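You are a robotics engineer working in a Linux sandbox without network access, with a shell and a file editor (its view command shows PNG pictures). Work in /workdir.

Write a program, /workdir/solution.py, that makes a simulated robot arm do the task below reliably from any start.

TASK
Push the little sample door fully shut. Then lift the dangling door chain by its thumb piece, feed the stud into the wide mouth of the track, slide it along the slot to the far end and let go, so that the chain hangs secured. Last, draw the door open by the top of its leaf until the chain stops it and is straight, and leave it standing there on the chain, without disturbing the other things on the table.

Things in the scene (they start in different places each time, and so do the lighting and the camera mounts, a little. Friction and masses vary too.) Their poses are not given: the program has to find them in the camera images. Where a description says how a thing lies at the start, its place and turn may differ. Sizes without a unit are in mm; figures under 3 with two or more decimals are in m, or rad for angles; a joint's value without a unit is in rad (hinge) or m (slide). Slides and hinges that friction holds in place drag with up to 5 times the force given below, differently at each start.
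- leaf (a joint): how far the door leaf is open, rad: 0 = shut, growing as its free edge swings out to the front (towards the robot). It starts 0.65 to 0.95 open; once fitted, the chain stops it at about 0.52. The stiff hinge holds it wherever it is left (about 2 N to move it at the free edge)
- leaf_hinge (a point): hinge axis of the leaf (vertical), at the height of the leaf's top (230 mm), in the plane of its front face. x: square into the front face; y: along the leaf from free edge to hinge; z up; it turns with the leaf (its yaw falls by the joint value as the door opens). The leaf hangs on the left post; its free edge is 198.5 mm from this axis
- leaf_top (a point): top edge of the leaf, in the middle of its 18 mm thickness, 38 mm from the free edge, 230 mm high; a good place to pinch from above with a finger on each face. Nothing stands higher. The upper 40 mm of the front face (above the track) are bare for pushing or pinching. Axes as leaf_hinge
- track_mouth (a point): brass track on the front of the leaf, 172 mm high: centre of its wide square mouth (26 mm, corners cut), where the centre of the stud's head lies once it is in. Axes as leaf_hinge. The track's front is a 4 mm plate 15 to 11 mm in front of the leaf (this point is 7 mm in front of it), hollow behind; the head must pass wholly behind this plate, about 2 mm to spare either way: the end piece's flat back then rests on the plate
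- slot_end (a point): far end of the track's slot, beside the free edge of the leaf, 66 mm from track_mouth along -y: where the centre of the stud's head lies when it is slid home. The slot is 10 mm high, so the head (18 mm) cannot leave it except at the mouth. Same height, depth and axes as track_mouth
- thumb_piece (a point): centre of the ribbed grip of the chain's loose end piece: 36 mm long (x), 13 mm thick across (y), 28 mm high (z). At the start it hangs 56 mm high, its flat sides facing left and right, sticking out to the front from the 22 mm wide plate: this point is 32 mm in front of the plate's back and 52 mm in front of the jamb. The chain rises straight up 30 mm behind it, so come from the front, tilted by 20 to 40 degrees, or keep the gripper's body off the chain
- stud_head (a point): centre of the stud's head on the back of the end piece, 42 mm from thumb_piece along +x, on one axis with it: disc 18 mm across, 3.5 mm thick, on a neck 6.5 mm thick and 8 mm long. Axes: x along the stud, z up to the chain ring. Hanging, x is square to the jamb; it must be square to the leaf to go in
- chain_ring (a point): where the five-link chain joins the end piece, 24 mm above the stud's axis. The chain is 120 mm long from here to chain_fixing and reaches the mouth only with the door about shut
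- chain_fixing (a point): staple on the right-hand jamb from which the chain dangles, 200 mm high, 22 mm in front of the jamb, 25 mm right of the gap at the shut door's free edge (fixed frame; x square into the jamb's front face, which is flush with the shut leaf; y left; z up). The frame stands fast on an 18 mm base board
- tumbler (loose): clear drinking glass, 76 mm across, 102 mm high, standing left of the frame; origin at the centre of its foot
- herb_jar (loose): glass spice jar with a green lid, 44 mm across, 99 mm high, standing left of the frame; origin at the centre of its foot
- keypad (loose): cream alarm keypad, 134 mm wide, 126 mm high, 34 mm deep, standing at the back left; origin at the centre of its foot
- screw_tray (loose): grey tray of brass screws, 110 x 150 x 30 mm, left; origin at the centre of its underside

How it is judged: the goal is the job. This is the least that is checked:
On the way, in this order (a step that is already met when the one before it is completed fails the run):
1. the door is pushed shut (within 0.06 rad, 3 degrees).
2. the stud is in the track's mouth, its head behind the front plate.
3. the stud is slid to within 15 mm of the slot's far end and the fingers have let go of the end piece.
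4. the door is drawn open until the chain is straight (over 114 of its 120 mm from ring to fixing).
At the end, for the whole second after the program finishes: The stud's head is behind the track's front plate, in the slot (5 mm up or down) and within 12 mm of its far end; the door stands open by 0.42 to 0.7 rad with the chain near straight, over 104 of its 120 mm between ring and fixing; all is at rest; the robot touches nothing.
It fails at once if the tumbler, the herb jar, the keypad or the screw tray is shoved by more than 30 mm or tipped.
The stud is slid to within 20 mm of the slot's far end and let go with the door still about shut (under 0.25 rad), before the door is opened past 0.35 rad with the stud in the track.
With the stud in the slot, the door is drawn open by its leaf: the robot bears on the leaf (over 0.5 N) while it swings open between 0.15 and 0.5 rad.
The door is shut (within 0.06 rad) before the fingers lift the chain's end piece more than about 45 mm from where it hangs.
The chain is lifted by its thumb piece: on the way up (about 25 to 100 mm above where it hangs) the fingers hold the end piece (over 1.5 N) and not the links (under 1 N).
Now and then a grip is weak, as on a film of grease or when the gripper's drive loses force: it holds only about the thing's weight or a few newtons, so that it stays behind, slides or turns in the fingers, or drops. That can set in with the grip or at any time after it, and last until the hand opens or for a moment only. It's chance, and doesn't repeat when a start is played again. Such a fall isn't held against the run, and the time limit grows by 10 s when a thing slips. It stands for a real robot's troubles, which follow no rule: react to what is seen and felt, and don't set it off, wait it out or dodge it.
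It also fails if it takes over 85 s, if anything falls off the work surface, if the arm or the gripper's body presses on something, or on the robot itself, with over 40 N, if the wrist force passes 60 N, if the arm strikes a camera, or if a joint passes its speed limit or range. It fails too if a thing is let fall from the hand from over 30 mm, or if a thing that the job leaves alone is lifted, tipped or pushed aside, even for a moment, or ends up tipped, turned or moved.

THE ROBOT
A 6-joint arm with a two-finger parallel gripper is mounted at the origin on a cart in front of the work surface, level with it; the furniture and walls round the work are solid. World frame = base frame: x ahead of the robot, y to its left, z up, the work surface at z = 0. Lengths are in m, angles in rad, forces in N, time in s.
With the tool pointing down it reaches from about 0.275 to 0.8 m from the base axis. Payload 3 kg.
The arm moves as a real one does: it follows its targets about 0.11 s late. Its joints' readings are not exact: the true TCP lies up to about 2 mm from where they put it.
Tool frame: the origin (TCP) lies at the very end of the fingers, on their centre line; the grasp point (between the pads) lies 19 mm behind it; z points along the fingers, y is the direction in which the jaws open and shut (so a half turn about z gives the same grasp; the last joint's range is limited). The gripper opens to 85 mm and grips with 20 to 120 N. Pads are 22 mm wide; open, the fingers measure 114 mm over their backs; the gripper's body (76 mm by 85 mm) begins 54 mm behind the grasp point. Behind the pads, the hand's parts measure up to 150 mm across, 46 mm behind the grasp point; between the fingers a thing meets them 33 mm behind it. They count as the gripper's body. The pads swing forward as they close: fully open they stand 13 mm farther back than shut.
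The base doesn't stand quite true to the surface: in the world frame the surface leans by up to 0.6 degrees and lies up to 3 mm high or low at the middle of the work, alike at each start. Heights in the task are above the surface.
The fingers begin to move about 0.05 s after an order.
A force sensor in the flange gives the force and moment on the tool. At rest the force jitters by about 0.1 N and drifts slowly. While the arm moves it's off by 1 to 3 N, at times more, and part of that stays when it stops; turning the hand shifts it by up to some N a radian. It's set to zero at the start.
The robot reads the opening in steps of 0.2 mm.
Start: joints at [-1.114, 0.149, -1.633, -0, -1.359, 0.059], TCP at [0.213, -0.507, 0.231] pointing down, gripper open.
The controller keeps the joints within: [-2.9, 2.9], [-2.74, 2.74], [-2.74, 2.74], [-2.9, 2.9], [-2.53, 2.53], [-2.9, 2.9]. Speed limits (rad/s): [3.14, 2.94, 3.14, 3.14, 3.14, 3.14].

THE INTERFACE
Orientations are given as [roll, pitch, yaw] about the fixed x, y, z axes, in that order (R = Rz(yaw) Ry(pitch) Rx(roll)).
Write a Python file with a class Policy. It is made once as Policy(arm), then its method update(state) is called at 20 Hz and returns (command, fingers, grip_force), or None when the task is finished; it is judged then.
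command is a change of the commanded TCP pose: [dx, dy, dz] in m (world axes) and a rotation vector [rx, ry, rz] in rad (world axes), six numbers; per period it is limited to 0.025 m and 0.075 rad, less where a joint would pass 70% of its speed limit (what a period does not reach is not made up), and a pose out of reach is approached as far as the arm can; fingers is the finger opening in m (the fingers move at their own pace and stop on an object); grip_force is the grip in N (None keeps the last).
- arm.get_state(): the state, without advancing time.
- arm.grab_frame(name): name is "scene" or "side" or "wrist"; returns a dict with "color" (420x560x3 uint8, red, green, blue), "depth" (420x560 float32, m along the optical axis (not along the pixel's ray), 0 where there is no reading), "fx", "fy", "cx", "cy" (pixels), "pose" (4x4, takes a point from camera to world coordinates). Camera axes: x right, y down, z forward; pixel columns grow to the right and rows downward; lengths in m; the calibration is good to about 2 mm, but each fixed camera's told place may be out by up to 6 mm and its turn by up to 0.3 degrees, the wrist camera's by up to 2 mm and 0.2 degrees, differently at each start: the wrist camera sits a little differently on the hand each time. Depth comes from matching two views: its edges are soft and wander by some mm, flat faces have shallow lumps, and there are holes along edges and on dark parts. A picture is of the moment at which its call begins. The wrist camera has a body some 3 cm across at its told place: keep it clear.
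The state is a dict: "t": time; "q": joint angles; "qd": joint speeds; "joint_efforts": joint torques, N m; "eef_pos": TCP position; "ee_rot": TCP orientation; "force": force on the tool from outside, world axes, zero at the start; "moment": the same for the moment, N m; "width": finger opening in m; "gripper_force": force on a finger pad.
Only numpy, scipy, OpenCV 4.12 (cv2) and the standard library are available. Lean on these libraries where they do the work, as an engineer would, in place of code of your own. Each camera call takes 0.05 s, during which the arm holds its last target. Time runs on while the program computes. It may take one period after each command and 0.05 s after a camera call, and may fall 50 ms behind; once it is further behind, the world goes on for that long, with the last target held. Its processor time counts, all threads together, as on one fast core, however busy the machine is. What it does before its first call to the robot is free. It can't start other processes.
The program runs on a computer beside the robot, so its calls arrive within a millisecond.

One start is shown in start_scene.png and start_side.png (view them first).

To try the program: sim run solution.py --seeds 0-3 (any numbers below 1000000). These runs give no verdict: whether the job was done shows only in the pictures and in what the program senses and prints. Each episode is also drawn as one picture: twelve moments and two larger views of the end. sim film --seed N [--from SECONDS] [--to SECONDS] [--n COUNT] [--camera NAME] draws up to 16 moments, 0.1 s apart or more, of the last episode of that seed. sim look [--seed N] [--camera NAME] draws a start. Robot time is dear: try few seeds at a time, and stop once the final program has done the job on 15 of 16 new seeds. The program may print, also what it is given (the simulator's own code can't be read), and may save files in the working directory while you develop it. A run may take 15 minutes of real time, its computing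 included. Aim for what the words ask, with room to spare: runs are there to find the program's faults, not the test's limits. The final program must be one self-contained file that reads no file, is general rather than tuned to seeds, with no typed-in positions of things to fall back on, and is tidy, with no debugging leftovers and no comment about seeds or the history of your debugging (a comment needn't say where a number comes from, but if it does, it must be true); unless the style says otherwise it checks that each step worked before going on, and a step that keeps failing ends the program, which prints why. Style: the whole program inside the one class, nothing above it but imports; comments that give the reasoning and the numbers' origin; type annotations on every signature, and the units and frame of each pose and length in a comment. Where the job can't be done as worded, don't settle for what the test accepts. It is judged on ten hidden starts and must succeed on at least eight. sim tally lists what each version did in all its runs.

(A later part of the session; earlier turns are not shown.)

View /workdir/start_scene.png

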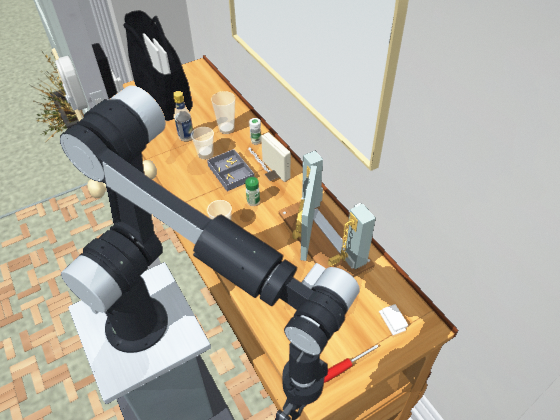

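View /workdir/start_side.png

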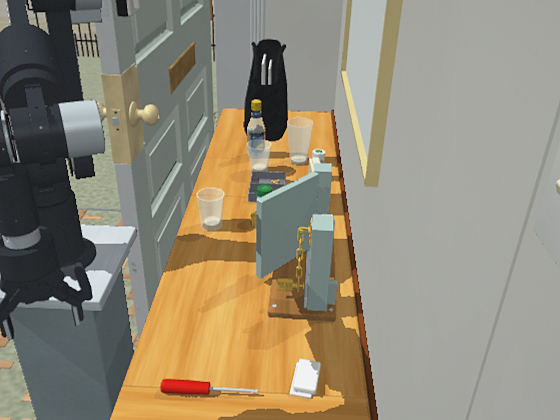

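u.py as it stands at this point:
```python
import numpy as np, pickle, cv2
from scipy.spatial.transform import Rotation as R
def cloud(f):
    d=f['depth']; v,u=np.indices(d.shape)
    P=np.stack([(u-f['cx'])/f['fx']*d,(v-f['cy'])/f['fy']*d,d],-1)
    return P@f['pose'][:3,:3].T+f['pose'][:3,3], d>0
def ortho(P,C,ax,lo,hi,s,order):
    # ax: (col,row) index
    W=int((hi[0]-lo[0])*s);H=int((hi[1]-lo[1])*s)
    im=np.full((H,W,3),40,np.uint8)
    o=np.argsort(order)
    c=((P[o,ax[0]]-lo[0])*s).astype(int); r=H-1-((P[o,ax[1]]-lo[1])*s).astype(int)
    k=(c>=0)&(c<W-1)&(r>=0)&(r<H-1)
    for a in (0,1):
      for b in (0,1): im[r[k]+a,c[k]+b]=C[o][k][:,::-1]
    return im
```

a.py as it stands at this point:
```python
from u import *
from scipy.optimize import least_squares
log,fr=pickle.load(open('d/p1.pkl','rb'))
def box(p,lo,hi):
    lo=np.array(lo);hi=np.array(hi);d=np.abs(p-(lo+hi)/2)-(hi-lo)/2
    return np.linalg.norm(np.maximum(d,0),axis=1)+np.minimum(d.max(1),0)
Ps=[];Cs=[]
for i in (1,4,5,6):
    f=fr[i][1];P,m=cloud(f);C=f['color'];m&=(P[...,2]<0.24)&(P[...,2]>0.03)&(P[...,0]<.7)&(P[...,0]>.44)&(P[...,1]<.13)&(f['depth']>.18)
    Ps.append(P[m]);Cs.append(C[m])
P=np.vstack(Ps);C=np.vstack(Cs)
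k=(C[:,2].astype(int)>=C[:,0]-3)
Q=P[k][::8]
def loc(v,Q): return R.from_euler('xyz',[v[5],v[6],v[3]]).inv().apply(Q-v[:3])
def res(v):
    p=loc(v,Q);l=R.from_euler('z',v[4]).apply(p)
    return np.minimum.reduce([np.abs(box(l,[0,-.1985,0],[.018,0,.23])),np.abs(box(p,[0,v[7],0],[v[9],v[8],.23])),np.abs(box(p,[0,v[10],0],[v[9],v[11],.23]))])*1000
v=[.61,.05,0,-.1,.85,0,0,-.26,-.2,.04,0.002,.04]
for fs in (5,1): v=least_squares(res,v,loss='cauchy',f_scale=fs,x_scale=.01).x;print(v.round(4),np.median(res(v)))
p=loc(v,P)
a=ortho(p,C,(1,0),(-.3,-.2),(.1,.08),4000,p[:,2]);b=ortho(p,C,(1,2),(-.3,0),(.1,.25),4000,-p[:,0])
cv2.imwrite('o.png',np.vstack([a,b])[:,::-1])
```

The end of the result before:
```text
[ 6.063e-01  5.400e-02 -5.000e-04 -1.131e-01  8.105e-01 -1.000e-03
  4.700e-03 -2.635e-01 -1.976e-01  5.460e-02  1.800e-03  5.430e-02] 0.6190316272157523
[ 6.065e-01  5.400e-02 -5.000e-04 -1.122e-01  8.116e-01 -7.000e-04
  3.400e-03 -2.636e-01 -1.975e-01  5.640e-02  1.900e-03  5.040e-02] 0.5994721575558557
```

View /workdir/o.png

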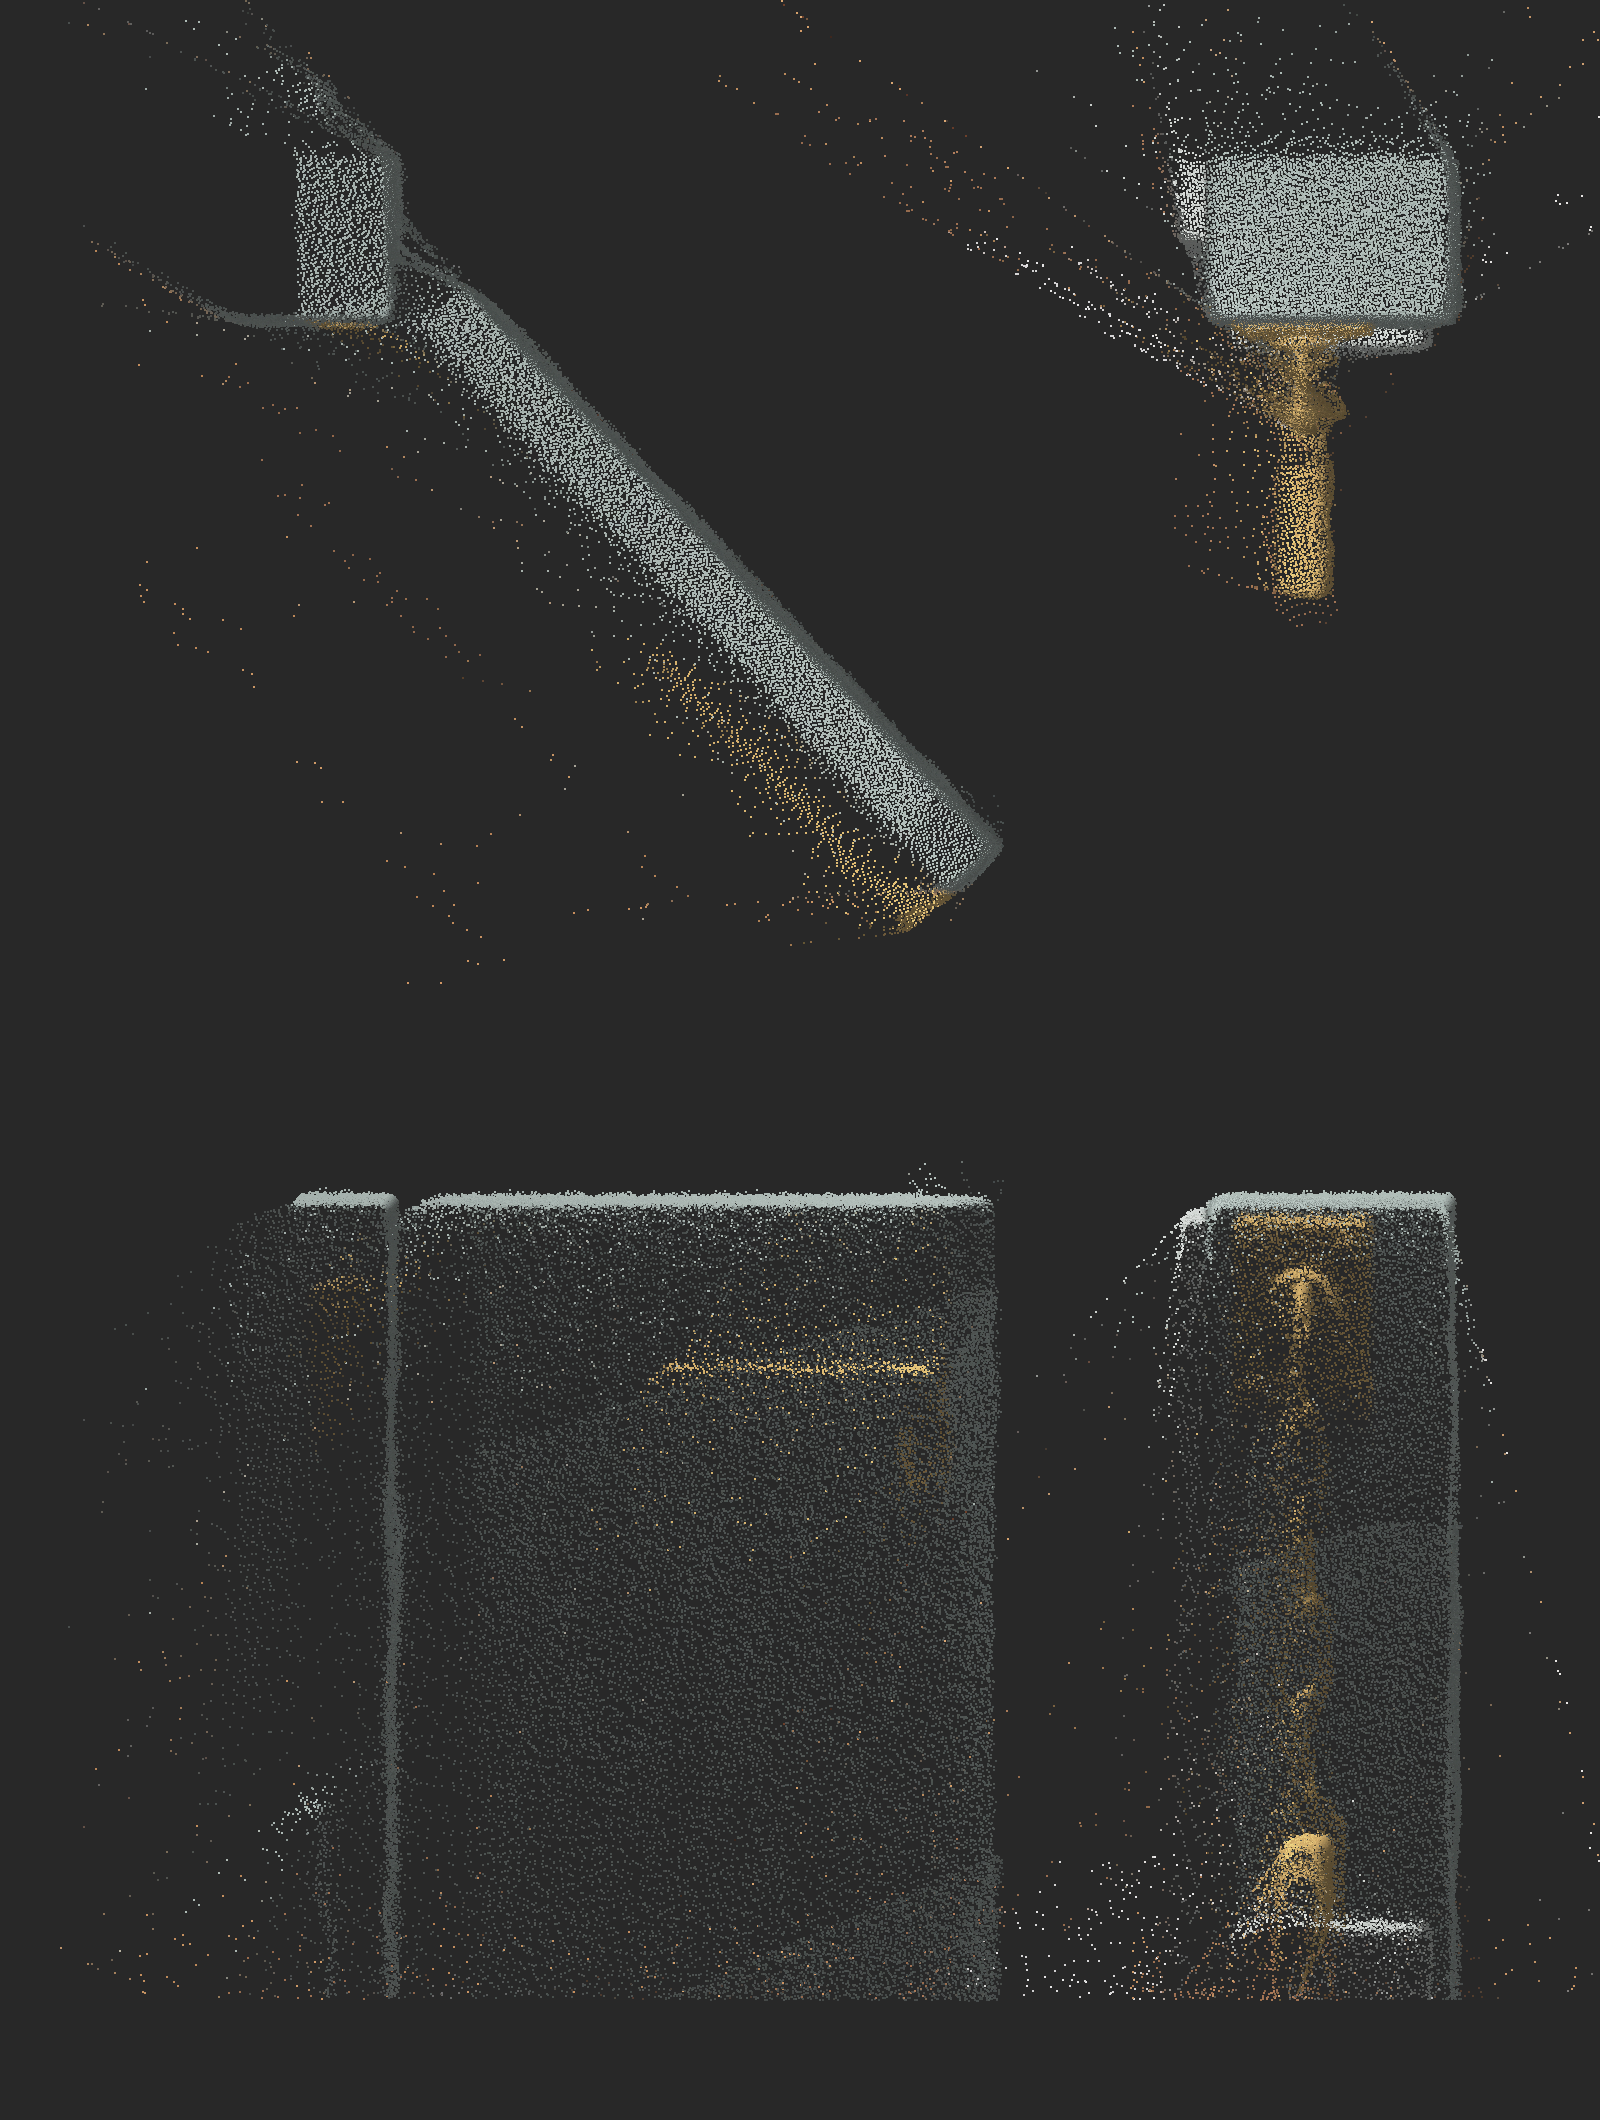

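```bash
cd /workdir; cat > base.py <<'E'
from collections.abc import Callable, Generator
from typing import Any

import cv2
import numpy as np
from scipy import ndimage
from scipy.optimize import least_squares
from scipy.spatial.transform import Rotation


class Policy:
    DT = 0.05
    LEAF = ((0.0, -0.1985, 0.02), (0.018, -0.002, 0.23))
    TRACK = ((-0.015, -0.1985, 0.156), (0.0, -0.098, 0.188))
    JAMB = ((0.0, -0.263, 0.0), (0.042, -0.201, 0.23))
    POST = ((0.0, 0.002, 0.0), (0.042, 0.044, 0.23))
    TILT = 0.6
    def __init__(self, arm):
        self.arm = arm
        self.fingers = 0.085
        self.grip = 40.0
        self.steps = self.job()
    def update(self, state):
        self.state = state
        return next(self.steps, None)
    @staticmethod
    def pose(xyz=(0,0,0), rpy=(0,0,0)):
        T = np.eye(4); T[:3,:3] = Rotation.from_euler('xyz', rpy).as_matrix(); T[:3,3] = xyz
        return T
    @staticmethod
    def into(T, P):
        return (P - T[:3,3]) @ T[:3,:3]
    def hand(self, xyz, tilt, yaw=0.0):
        return self.pose(xyz, (np.pi, -tilt, yaw))
    def tcp(self):
        return self.pose(self.state['eef_pos'], self.state['ee_rot'])
    def leaf(self, angle):
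        return self.frame @ self.pose(rpy=(0,0,-angle))
    @staticmethod
    def gap(a, b):
        return np.r_[b[:3,3]-a[:3,3], Rotation.from_matrix(b[:3,:3] @ a[:3,:3].T).as_rotvec()]
    def send(self, T):
        c = self.gap(self.target, T); self.target = T
        yield c, self.fingers, self.grip
    def wait(self, s):
        for _ in range(round(s/self.DT)): yield from self.send(self.target)
    def move(self, T, speed=0.25, settle=0.0):
        a = self.target; d = self.gap(a, T)
        n = int(np.ceil(max(1.5*np.linalg.norm(d[:3])/speed, 1.5*np.linalg.norm(d[3:])/1.1, 0.3)/self.DT))
        for u in np.linspace(0,1,n+1)[1:]:
            s = u*u*(3-2*u); M = np.eye(4)
            M[:3,:3] = Rotation.from_rotvec(s*d[3:]).as_matrix() @ a[:3,:3]; M[:3,3] = a[:3,3]+s*d[:3]
            yield from self.send(M)
        yield from self.wait(settle)
    def cloud(self, name):
        f = self.arm.grab_frame(name); d = f['depth']; v,u = np.nonzero(d); z = d[v,u]
        P = np.c_[(u-f['cx'])/f['fx']*z, (v-f['cy'])/f['fy']*z, z]
        return P @ f['pose'][:3,:3].T + f['pose'][:3,3], f['color'][v,u]
    @staticmethod
    def box(P, b):
        lo, hi = np.array(b); d = np.abs(P-(lo+hi)/2)-(hi-lo)/2
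        return np.linalg.norm(np.maximum(d,0),axis=1)+np.minimum(d.max(1),0)
    def door_distance(self, P, frame, angle):
        f = self.into(frame, P); l = self.into(self.pose(rpy=(0,0,-angle)), f)
        return np.minimum.reduce([self.box(l,self.LEAF), self.box(l,self.TRACK), self.box(f,self.JAMB), self.box(f,self.POST)])
    def fit_door(self, P, frame, angle, scales):
        for s in scales:
            Q = P[(np.abs(self.door_distance(P, frame, angle)) < 4*s) & (P[:,2]>0.08)]
            Q = Q[::max(1,len(Q)//2500)]
            r = least_squares(lambda v: self.door_distance(Q, frame @ self.pose(v[:3],(0,0,v[3])), angle+v[4])/s, np.zeros(5), loss='cauchy', x_scale=[.001]*3+[.01]*2, max_nfev=15)
            frame = frame @ self.pose(r.x[:3],(0,0,r.x[3])); angle += r.x[4]
        return frame, angle
    def find_door(self):
        P = np.vstack([self.cloud(n)[0] for n in ('side','scene')])
        P = P[(P[:,2]>0.15)&(P[:,2]<0.40)&(np.hypot(P[:,0],P[:,1])<0.85)]
        cell = ((P[:,:2]+0.85)/0.01).astype(int)
        top = np.zeros((171,171)); np.maximum.at(top, tuple(cell.T), P[:,2])
        cnt = np.zeros((171,171)); np.add.at(cnt, tuple(cell.T), 1)
        ok = (top>0.215)&(cnt>=4)&(ndimage.maximum_filter(top,5)<0.255)
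        lab,n = ndimage.label(ok, np.ones((3,3)))
        k = 1+np.argmax(ndimage.sum(ok,lab,range(1,n+1)))
        L = P[lab[tuple(cell.T)]==k][:,:2]
        c = L.mean(0); a = np.linalg.svd(L-c, full_matrices=False)[2][0]; a *= np.sign(a@[1,1])
        hinge = c + a*(np.percentile((L-c)@a,1)+0.1985)
        yaw = np.arctan2(-a[0],a[1])
        P = P[np.linalg.norm(P[:,:2]-hinge,axis=1)<0.3]
        fits = [self.fit_door(P, self.pose((*hinge,0),(0,0,yaw+g)), g, (0.012,0.004)) for g in (0.7,0.9)]
        self.frame, self.angle = max(fits, key=lambda f: np.sum(np.abs(self.door_distance(P,*f))<0.005))
    def look_door(self, scales=(0.004,0.001)):
        self.frame, self.angle = self.fit_door(self.cloud('wrist')[0], self.frame, self.angle, scales)
        self.say()
    def say(self):
        print(f"t {self.state['t']:.1f} door", self.frame[:3,3].round(4), round(np.arctan2(self.frame[1,0],self.frame[0,0]),4), round(self.angle,4), self.state['q'].round(2), (self.gap(self.tcp(),self.target)*1000).round(1))
    def job(self):
        self.target = self.tcp()
        self.find_door(); self.say()
        self.fingers = 0.0
        up = self.target.copy(); up[2,3] = 0.30
        yield from self.move(up)
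        yield from self.move(self.frame @ self.hand((-0.13,-0.11,0.30),0.4), 0.35, 0.3)
        self.look_door()
        push = lambda a, z=0.207: self.leaf(a) @ self.hand((-0.010,-0.16,z),0.4, 0.5*a)
        a = self.angle+0.12
        yield from self.move(push(a,0.26)); yield from self.move(push(a),0.15,0.2)
        f0 = self.state['force']
        while a>-0.05:
            a -= 0.025 if a>0.08 else 0.004
            yield from self.send(push(a))
            f = -(self.state['force']-f0)@self.leaf(a)[:3,0]
            print(f'{a:.3f}:{f:.1f}',end=' ')
            if f>20: break
        print()
        yield from self.move(push(0.15))
        self.angle=0
        self.fingers=0.04
        for p,t in (((-0.10,-0.16,0.16),0.6),((-0.13,-0.12,0.12),0.6),((-0.075,-0.226,0.10),0.6)):
            yield from self.move(self.frame @ self.hand(p,t),0.2,0.4)
            self.look_door()
        yield from self.move(self.frame @ self.hand((-0.044,-0.226,0.042),0.6),0.1,0.4)
        self.cloud('wrist')
        self.fingers=0.0
        yield from self.wait(0.8); self.cloud('wrist');print(self.state)
        yield from self.move(self.frame @ self.hand((-0.064,-0.21,0.09),0.6),0.1,0.4);self.cloud('wrist')
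        yield from self.move(self.frame @ self.hand((-0.058,-0.125,0.158),0.6),0.1,0.4);self.cloud('wrist');self.cloud('side');print(self.state)
        self.fingers=0.04
        yield from self.wait(0.5)
        yield from self.move(self.frame @ self.hand((-0.10,-0.2,0.13),0.6),0.2,0.0)
        for i in range(5):
            self.cloud('wrist'); yield from self.wait(0.5)
E
cat > wrap.py <<'E'

import pickle as _pk, os as _os, time as _tm
class _Arm:
    def __init__(s,a): s.a=a; s.fr=[]
    def get_state(s): return s.a.get_state()
    def grab_frame(s,n):
        f=s.a.grab_frame(n); p=s.p
        s.fr.append(dict(name=n,st=p.state,f=f,frame=getattr(p,'frame',None),angle=getattr(p,'angle',None))); return f
_P=Policy
class Policy(_P):
    def __init__(s,arm):
        s._a=_Arm(arm); s._a.p=s; s._log=[]; super().__init__(s._a)
    def update(s,st):
        try: r=super().update(st)
        except Exception:
            import traceback; print(traceback.format_exc()); r=None
        s._log.append((st,getattr(s,'target',None)))
        if r is None or (st['t']>84 and not hasattr(s,'_sv')):
            s._sv=1
            tag='%s_%d'%(TAG,abs(s._a.fr[0]['f']['pose'][0,3])*1e6%1e5)
            print('saved',tag); _pk.dump((s._log,s._a.fr),open(f'/workdir/d/{tag}.pkl','wb'))
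        return r
E
(cat base.py; echo "TAG='b'"; cat wrap.py) > dev.py; sim run dev.py --seeds 1
```

```text
seed 1: ran (23.39 s, 1.09 s of it while the program computed)
  peaks (forces smoothed over 0.04 s; joint_speed as a share of its limit): {'wrist_N': 34.77, 'joint_speed': 0.49}
  printed:
    t 0.0 door [ 0.5307 -0.0534 -0.0053] 0.2491 0.8176 [-1.11  0.15 -1.63  0.   -1.36  0.06] [0. 0. 0. 0. 0. 0.]
    t 3.2 door [ 0.5243 -0.0528  0.001 ] 0.2398 0.8142 [-0.54 -0.33 -1.97  0.3  -1.22 -0.86] [ 0.1  0.4 -1.7  1.1  2.6  0.1]
    0.909:-0.0 0.884:1.2 0.859:1.7 0.834:1.0 0.809:0.9 0.784:0.3 0.759:1.0 0.734:1.9 0.709:8.7 0.684:9.9 0.659:7.1 0.634:6.7 0.609:6.9 0.584:8.1 0.559:7.6 0.534:7.3 0.509:7.3 0.484:7.8 0.459:7.4 0.434:7.8 0.409:7.9 0.384:7.5 0.359:6.5 0.334:8.0 0.309:7.4 0.284:7.7 0.259:7.6 0.234:7.2 0.209:7.2 0.184:6.8 0.159:6.7 0.134:6.0 0.109:6.1 0.084:6.7 0.059:7.0 0.055:7.3 0.051:6.1 0.047:5.1 0.043:5.5 0.039:6.2 0.035:5.8 0.031:6.0 0.027:5.8 0.023:6.6 0.019:6.9 0.015:7.2 0.011:6.9 0.007:7.1 0.003:7.3 -0.001:6.9 -0.005:7.1 -0.009:7.2 -0.013:6.9 -0.017:6.6 -0.021:6.7 -0.025:5.8 -0.029:6.0 -0.033:6.0 -0.037:6.3 -0.041:6.5 -0.045:6.1 -0.049:6.0 -0.053:6.7 
    t 9.4 door [ 0.5244 -0.0536  0.0009] 0.2395 -0.0036 [-0.7  -0.13 -2.12  0.63 -0.88 -1.29] [-0.5  0.  -0.4  1.1 -0.1 -2.1]
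    t 10.5 door [ 0.5244 -0.0536  0.0037] 0.2403 -0.0001 [-0.71 -0.21 -2.28  0.68 -0.82 -1.36] [-0.1  0.3 -0.8  0.2  1.4 -0.1]
    t 12.1 door [ 0.5243 -0.0542  0.0006] 0.2415 -0.0021 [-0.75  0.14 -1.97  0.71 -0.8  -1.44] [-0.   0.8 -0.8  1.8  2.   1.6]
    {'t': 14.6417, 'q': array([-0.70152722,  0.29764591, -1.93287994,  0.79576829, -0.69536912,
           -1.51414301]), 'qd': array([ 0.00186219, -0.00065987,  0.00034635,  0.00036638,  0.00059483,
            0.00074578]), 'joint_efforts': array([  9.97656257, -15.33640726,  27.8655693 ,   3.90338064,
             2.28532638,  -0.7207508 ]), 'eef_pos': array([ 0.53569074, -0.28425938,  0.04292623]), 'ee_rot': array([-3.14140542, -0.60090403,  0.24148038]), 'force': array([-0.76009135,  4.89969503,  2.46784439]), 'moment': array([-0.08793118,  0.24099481,  0.09102649]), 'gripper_force': 45.620253682136536, 'width': 0.011346}
    {'t': 18.0417, 'q': array([-0.57139446, -0.13622094, -2.12421496,  0.60247067, -0.78319101,
           -1.15688061]), 'qd': array([-4.76348274e-04, -7.36052252e-05, -5.84830126e-04,  9.13878875e-04,
           -1.94214845e-03,  7.14308478e-04]), 'joint_efforts': array([ 27.44149814, -30.8938521 ,  -5.01975215,  -1.03183884,
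           -10.51941453,  -0.42166512]), 'eef_pos': array([ 0.50169456, -0.19904789,  0.1650689 ]), 'ee_rot': array([ 3.11884721, -0.61143222,  0.23820907]), 'force': array([ 10.78450653, -27.38046681,   4.2545998 ]), 'moment': array([-4.35809395, -1.64367916, -4.63587609]), 'gripper_force': 58.09576749801636, 'width': 0.011346}
    saved b_74826
seed 1 drawn, picture: /workdir/pics/film_6_1.png
1 run
```

```bash
cd /workdir; cat > a.py <<'E'
from u import *
from base import Policy as B
log,fr=pickle.load(open('d/b_74826.pkl','rb'))
ims=[f['f']['color'][...,::-1] for f in fr[2:]]
ims+= [ims[0]*0]*(16-len(ims))
cv2.imwrite('o.png',np.vstack([np.hstack(ims[i:i+4]) for i in range(0,16,4)]))
F=fr[6]['frame']
for st,T in log:
    if 16<st['t']<18.5: print(round(st['t'],2),(B.into(F,st['eef_pos'])*1000).round(1),(B.into(F,T[:3,3])*1000).round(1),(st['force']@F[:3,:3]).round(1))
E
python3 a.py
```

View /workdir/o.png

```text
16.04 [ -63.9 -210.4   90.9] [ -63.9 -209.1   90.7] [-0.6  4.7  0. ]
16.09 [ -64.  -210.3   90.8] [ -63.9 -208.    91.6] [-0.5  4.1  0.4]
16.14 [ -64.2 -210.1   90.5] [ -63.8 -206.6   92.8] [-0.1  3.9 -0.1]
16.19 [ -64.7 -209.6   90.5] [ -63.6 -204.7   94.2] [-0.1  4.2  0.3]
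16.24 [ -65.3 -209.1   91. ] [ -63.5 -202.6   95.9] [0.2 4.8 0.7]
16.29 [ -66.1 -208.6   92.2] [ -63.3 -200.1   97.9] [0.6 4.5 0.5]
16.34 [ -66.5 -207.5   93.8] [ -63.1 -197.4  100.1] [0.1 3.2 0.6]
16.39 [ -66.4 -205.6   95.8] [ -62.9 -194.5  102.4] [0.2 4.  0. ]
16.44 [ -65.9 -202.9   98. ] [ -62.7 -191.3  104.9] [0.1 4.6 0.4]
16.49 [ -65.2 -199.8  100.4] [ -62.4 -188.   107.6] [0.  4.4 0.5]
16.54 [ -64.6 -196.4  102.8] [ -62.2 -184.5  110.4] [-0.1  4.4  0.8]
16.59 [ -63.9 -192.8  105.5] [ -61.9 -180.8  113.3] [0.2 4.5 0.5]
16.64 [ -63.3 -189.1  108.2] [ -61.7 -177.1  116.3] [0.5 4.1 0.6]
16.69 [ -62.8 -185.3  111. ] [ -61.4 -173.3  119.4] [0.6 3.3 0.7]
16.74 [ -62.3 -181.4  114. ] [ -61.1 -169.4  122.5] [0.7 4.6 0.5]
16.79 [ -61.9 -177.6  117. ] [ -60.9 -165.6  125.5] [0.1 3.8 0.3]
16.84 [ -61.5 -173.7  120.1] [ -60.6 -161.7  128.6] [1.1 4.6 0.2]
16.89 [ -61.1 -169.7  123.2] [ -60.3 -157.9  131.7] [0.5 3.4 0.4]
16.94 [ -60.8 -165.9  126.3] [ -60.1 -154.2  134.7] [0.4 4.  1.1]
16.99 [ -60.5 -162.   129.3] [ -59.8 -150.5  137.6] [0.2 3.7 1. ]
17.04 [ -60.2 -158.2  132.4] [ -59.6 -147.   140.4] [0.3 3.9 0.7]
17.09 [ -59.9 -154.6  135.5] [ -59.3 -143.7  143.1] [0.2 3.  0.3]
17.14 [ -59.5 -151.5  138.6] [ -59.1 -140.5  145.6] [0.7 0.1 2.6]
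17.19 [ -59. -149.  142.] [ -58.9 -137.6  147.9] [ 1.8 -2.5  2.2]
17.24 [ -58.5 -146.7  145.3] [ -58.7 -134.9  150.1] [ 1.5 -6.2  3.5]
17.29 [ -58.1 -144.5  148.3] [ -58.5 -132.4  152.1] [ 1.5 -7.3  3.6]
17.34 [ -57.8 -142.3  151.1] [ -58.4 -130.3  153.8] [  2.2 -12.3   2.9]
17.39 [ -57.4 -140.6  153.9] [ -58.2 -128.4  155.2] [  2.5 -16.5   5. ]
17.44 [ -57.1 -139.3  156.5] [ -58.1 -127.   156.4] [  2.8 -19.    5.4]
17.49 [ -56.9 -138.1  158.7] [ -58.1 -125.9  157.3] [  3.2 -21.7   5.2]
17.54 [ -56.7 -137.1  160.6] [ -58.  -125.2  157.8] [  3.  -24.4   5.3]
17.59 [ -56.6 -136.3  162.1] [ -58. -125.  158.] [  4.1 -26.4   5. ]
17.64 [ -56.5 -135.7  163.3] [ -58. -125.  158.] [  3.5 -28.3   4.4]
17.69 [ -56.5 -135.5  164.1] [ -58. -125.  158.] [  3.9 -29.2   3.7]
17.74 [ -56.5 -135.3  164.5] [ -58. -125.  158.] [  4.  -28.9   3.9]
17.79 [ -56.5 -135.3  164.6] [ -58. -125.  158.] [  4.1 -29.2   4.1]
17.84 [ -56.5 -135.3  164.5] [ -58. -125.  158.] [  4.  -29.    4.2]
17.89 [ -56.6 -135.3  164.5] [ -58. -125.  158.] [  4.  -29.2   4.5]
17.94 [ -56.6 -135.3  164.5] [ -58. -125.  158.] [  4.  -29.2   4.5]
17.99 [ -56.6 -135.3  164.5] [ -58. -125.  158.] [  4.  -29.1   4.2]
18.04 [ -56.6 -135.3  164.5] [ -58. -125.  158.] [  3.9 -29.2   4.3]
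18.19 [ -56.6 -135.3  164.5] [ -58. -125.  158.] [  3.9 -29.3   4.5]
18.24 [ -57.1 -132.4  163.3] [ -58. -125.  158.] [1.7 2.7 2.2]
18.29 [ -58.4 -127.2  160.8] [ -58. -125.  158.] [ 1.4  3.5 -0.7]
18.34 [ -58.9 -125.1  159.6] [ -58. -125.  158.] [0.1 4.3 2. ]
18.39 [ -58.8 -124.5  159.3] [ -58. -125.  158.] [0.2 4.4 1.8]
18.44 [ -58.6 -124.3  159.3] [ -58. -125.  158.] [-0.4  4.6  2. ]
18.49 [ -58.6 -124.2  159.3] [ -58. -125.  158.] [-0.5  4.5  1.8]
```

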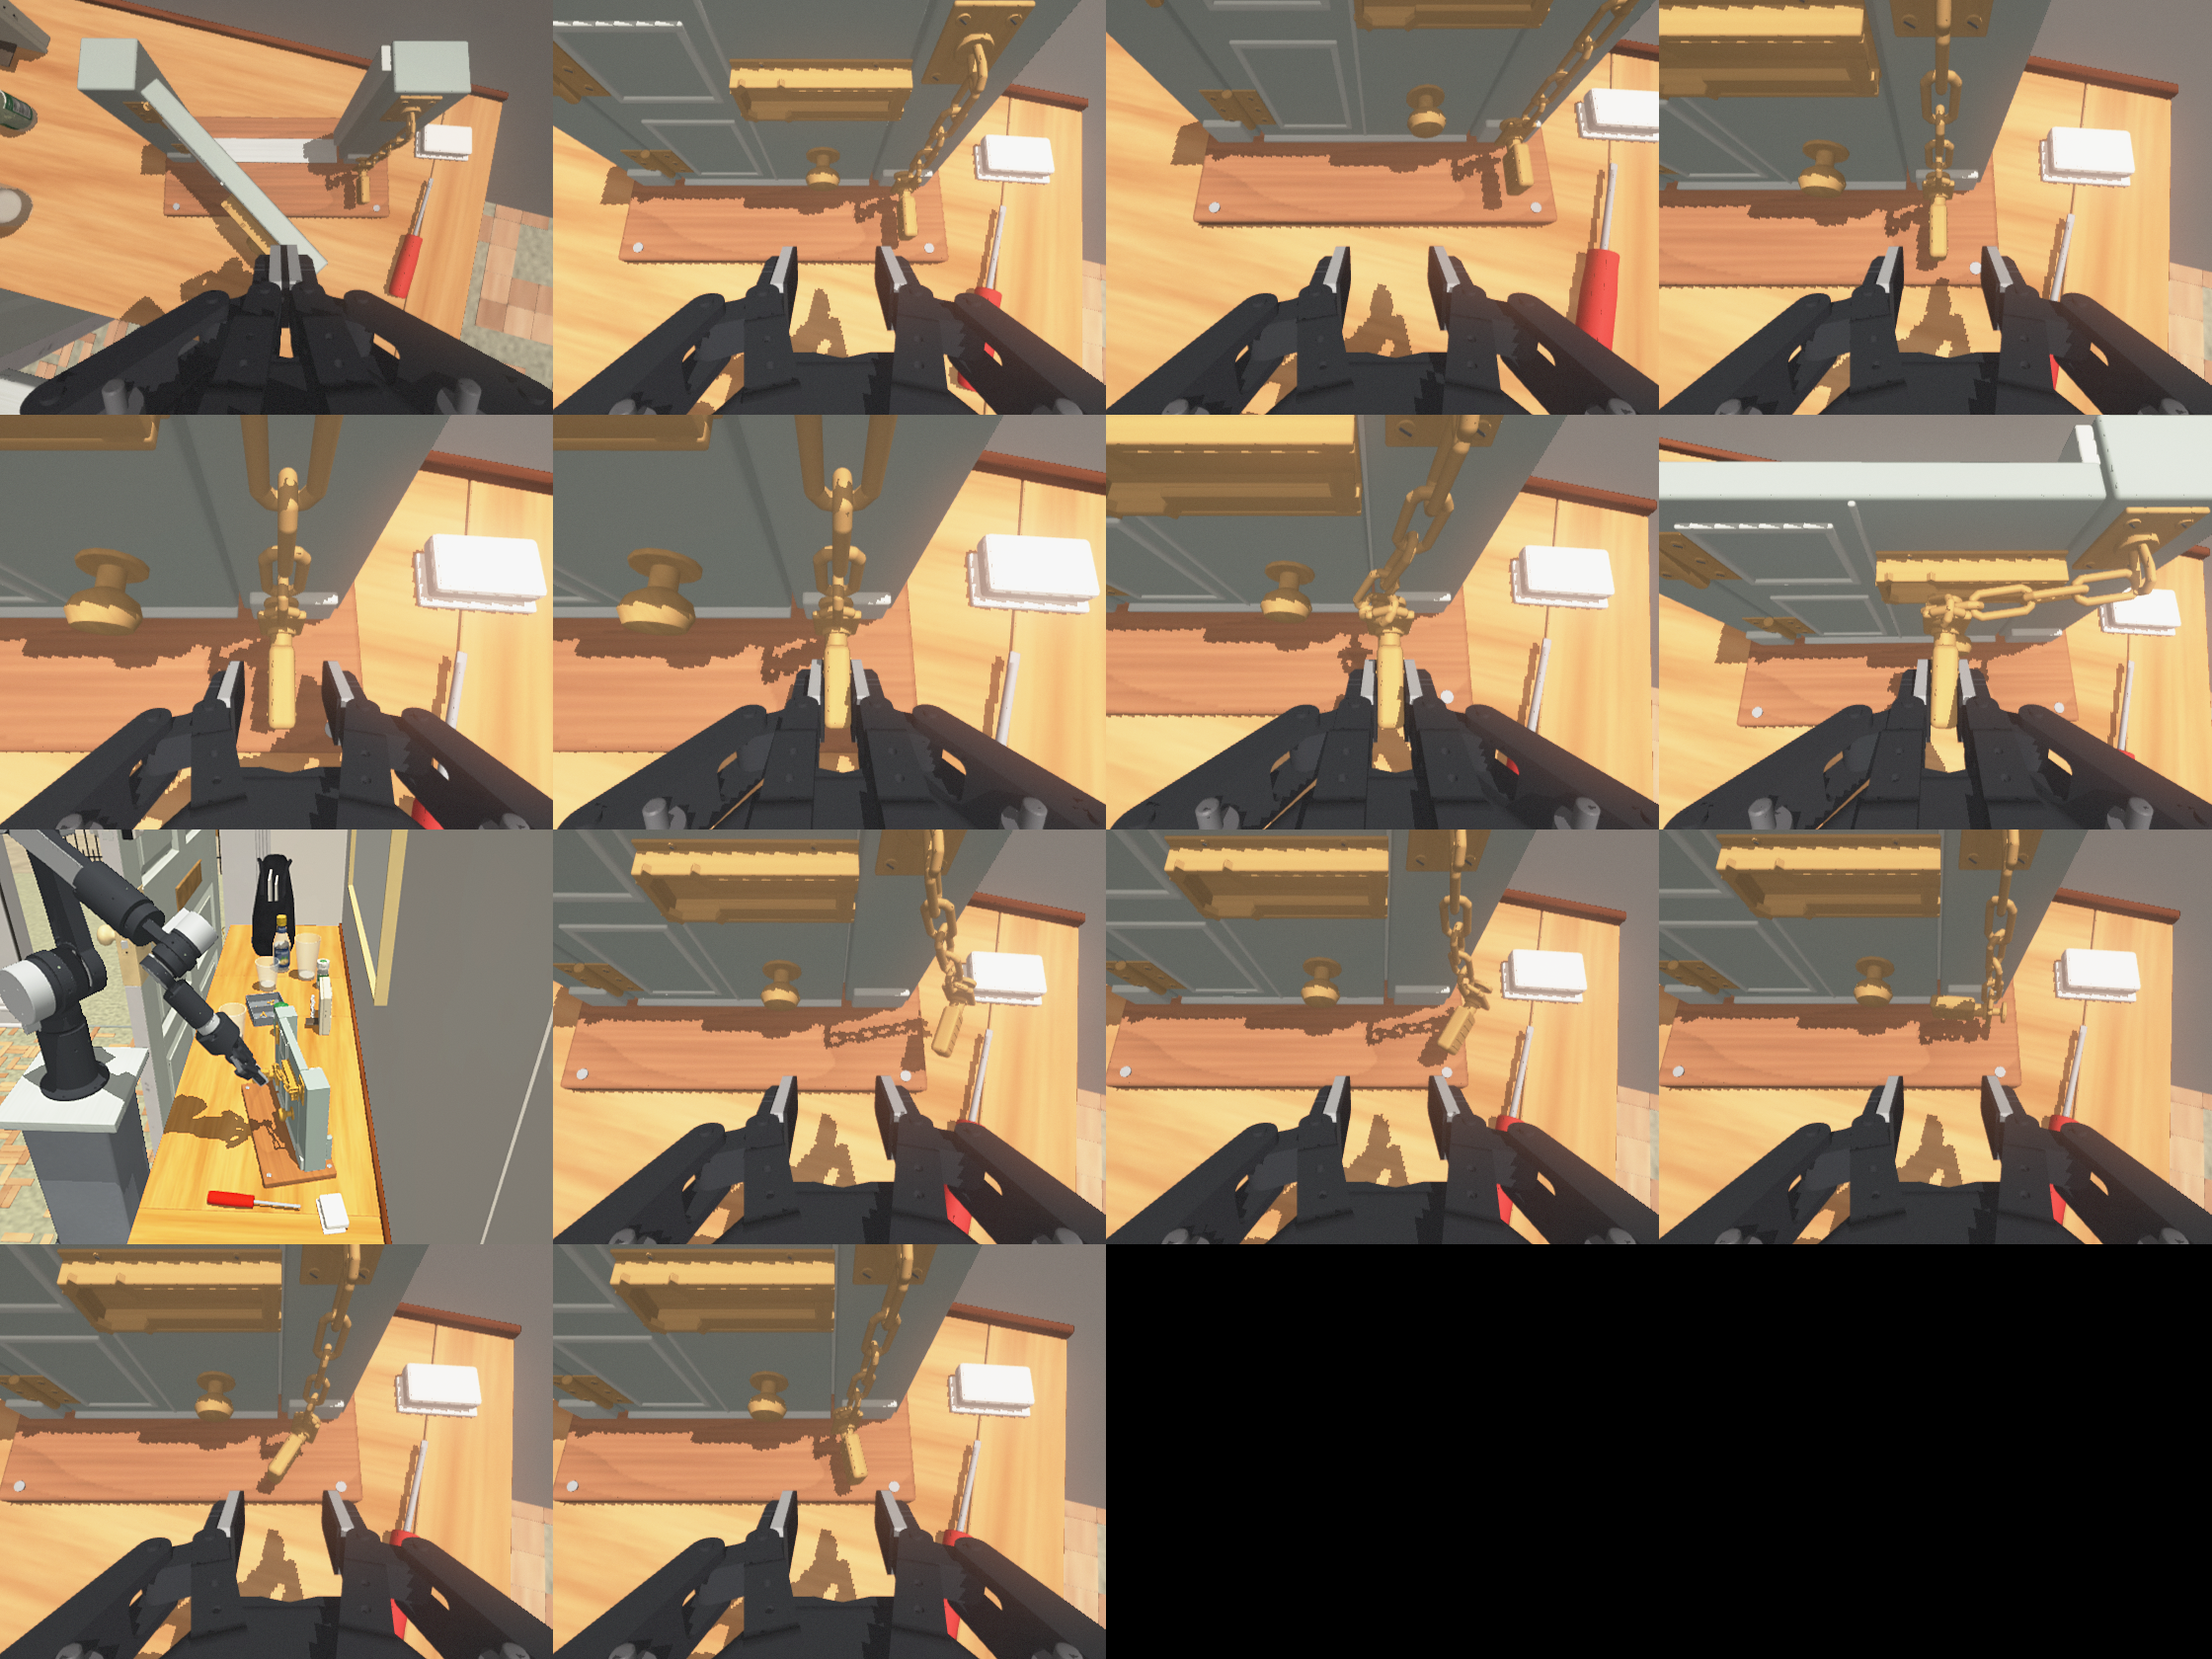

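```bash
cd /workdir; cat > a.py <<'E'
from u import *
from base import Policy as B
log,fr=pickle.load(open('d/b_74826.pkl','rb'))
z=lambda i,a,b,c,d:cv2.resize(fr[i]['f']['color'][a:b,c:d,::-1],None,fx=4,fy=4,interpolation=cv2.INTER_CUBIC)
cv2.imwrite('o.png',np.vstack([np.hstack([z(7,120,330,230,370),z(8,70,280,230,390)]),z(9,90,300,210,510)]))
# rectified view on the track's front plate
def rect(e,x,s=8000,y0=-.07,y1=-.23,z0=.20,z1=.14):
    f=e['f'];y,zz=np.meshgrid(np.arange(y0,y1,-1/s),np.arange(z0,z1,-1/s))
    P=np.stack([x+0*y,y,zz],-1)@e['frame'][:3,:3].T+e['frame'][:3,3];c=B.into(f['pose'],P)
    return cv2.remap(f['color'][...,::-1].copy(),(c[...,0]/c[...,2]*f['fx']+f['cx']).astype('f4'),(c[...,1]/c[...,2]*f['fy']+f['cy']).astype('f4'),cv2.INTER_CUBIC)
cv2.imwrite('o2.png',np.vstack([rect(fr[i],-.015) for i in (3,11,9)]))
E
python3 a.py; sim film --seed 1 --from 15 --to 18.2 --n 12 --camera wrist
```

View /workdir/o.png

View /workdir/o2.png

```text
picture: /workdir/pics/part_0_1.png
```

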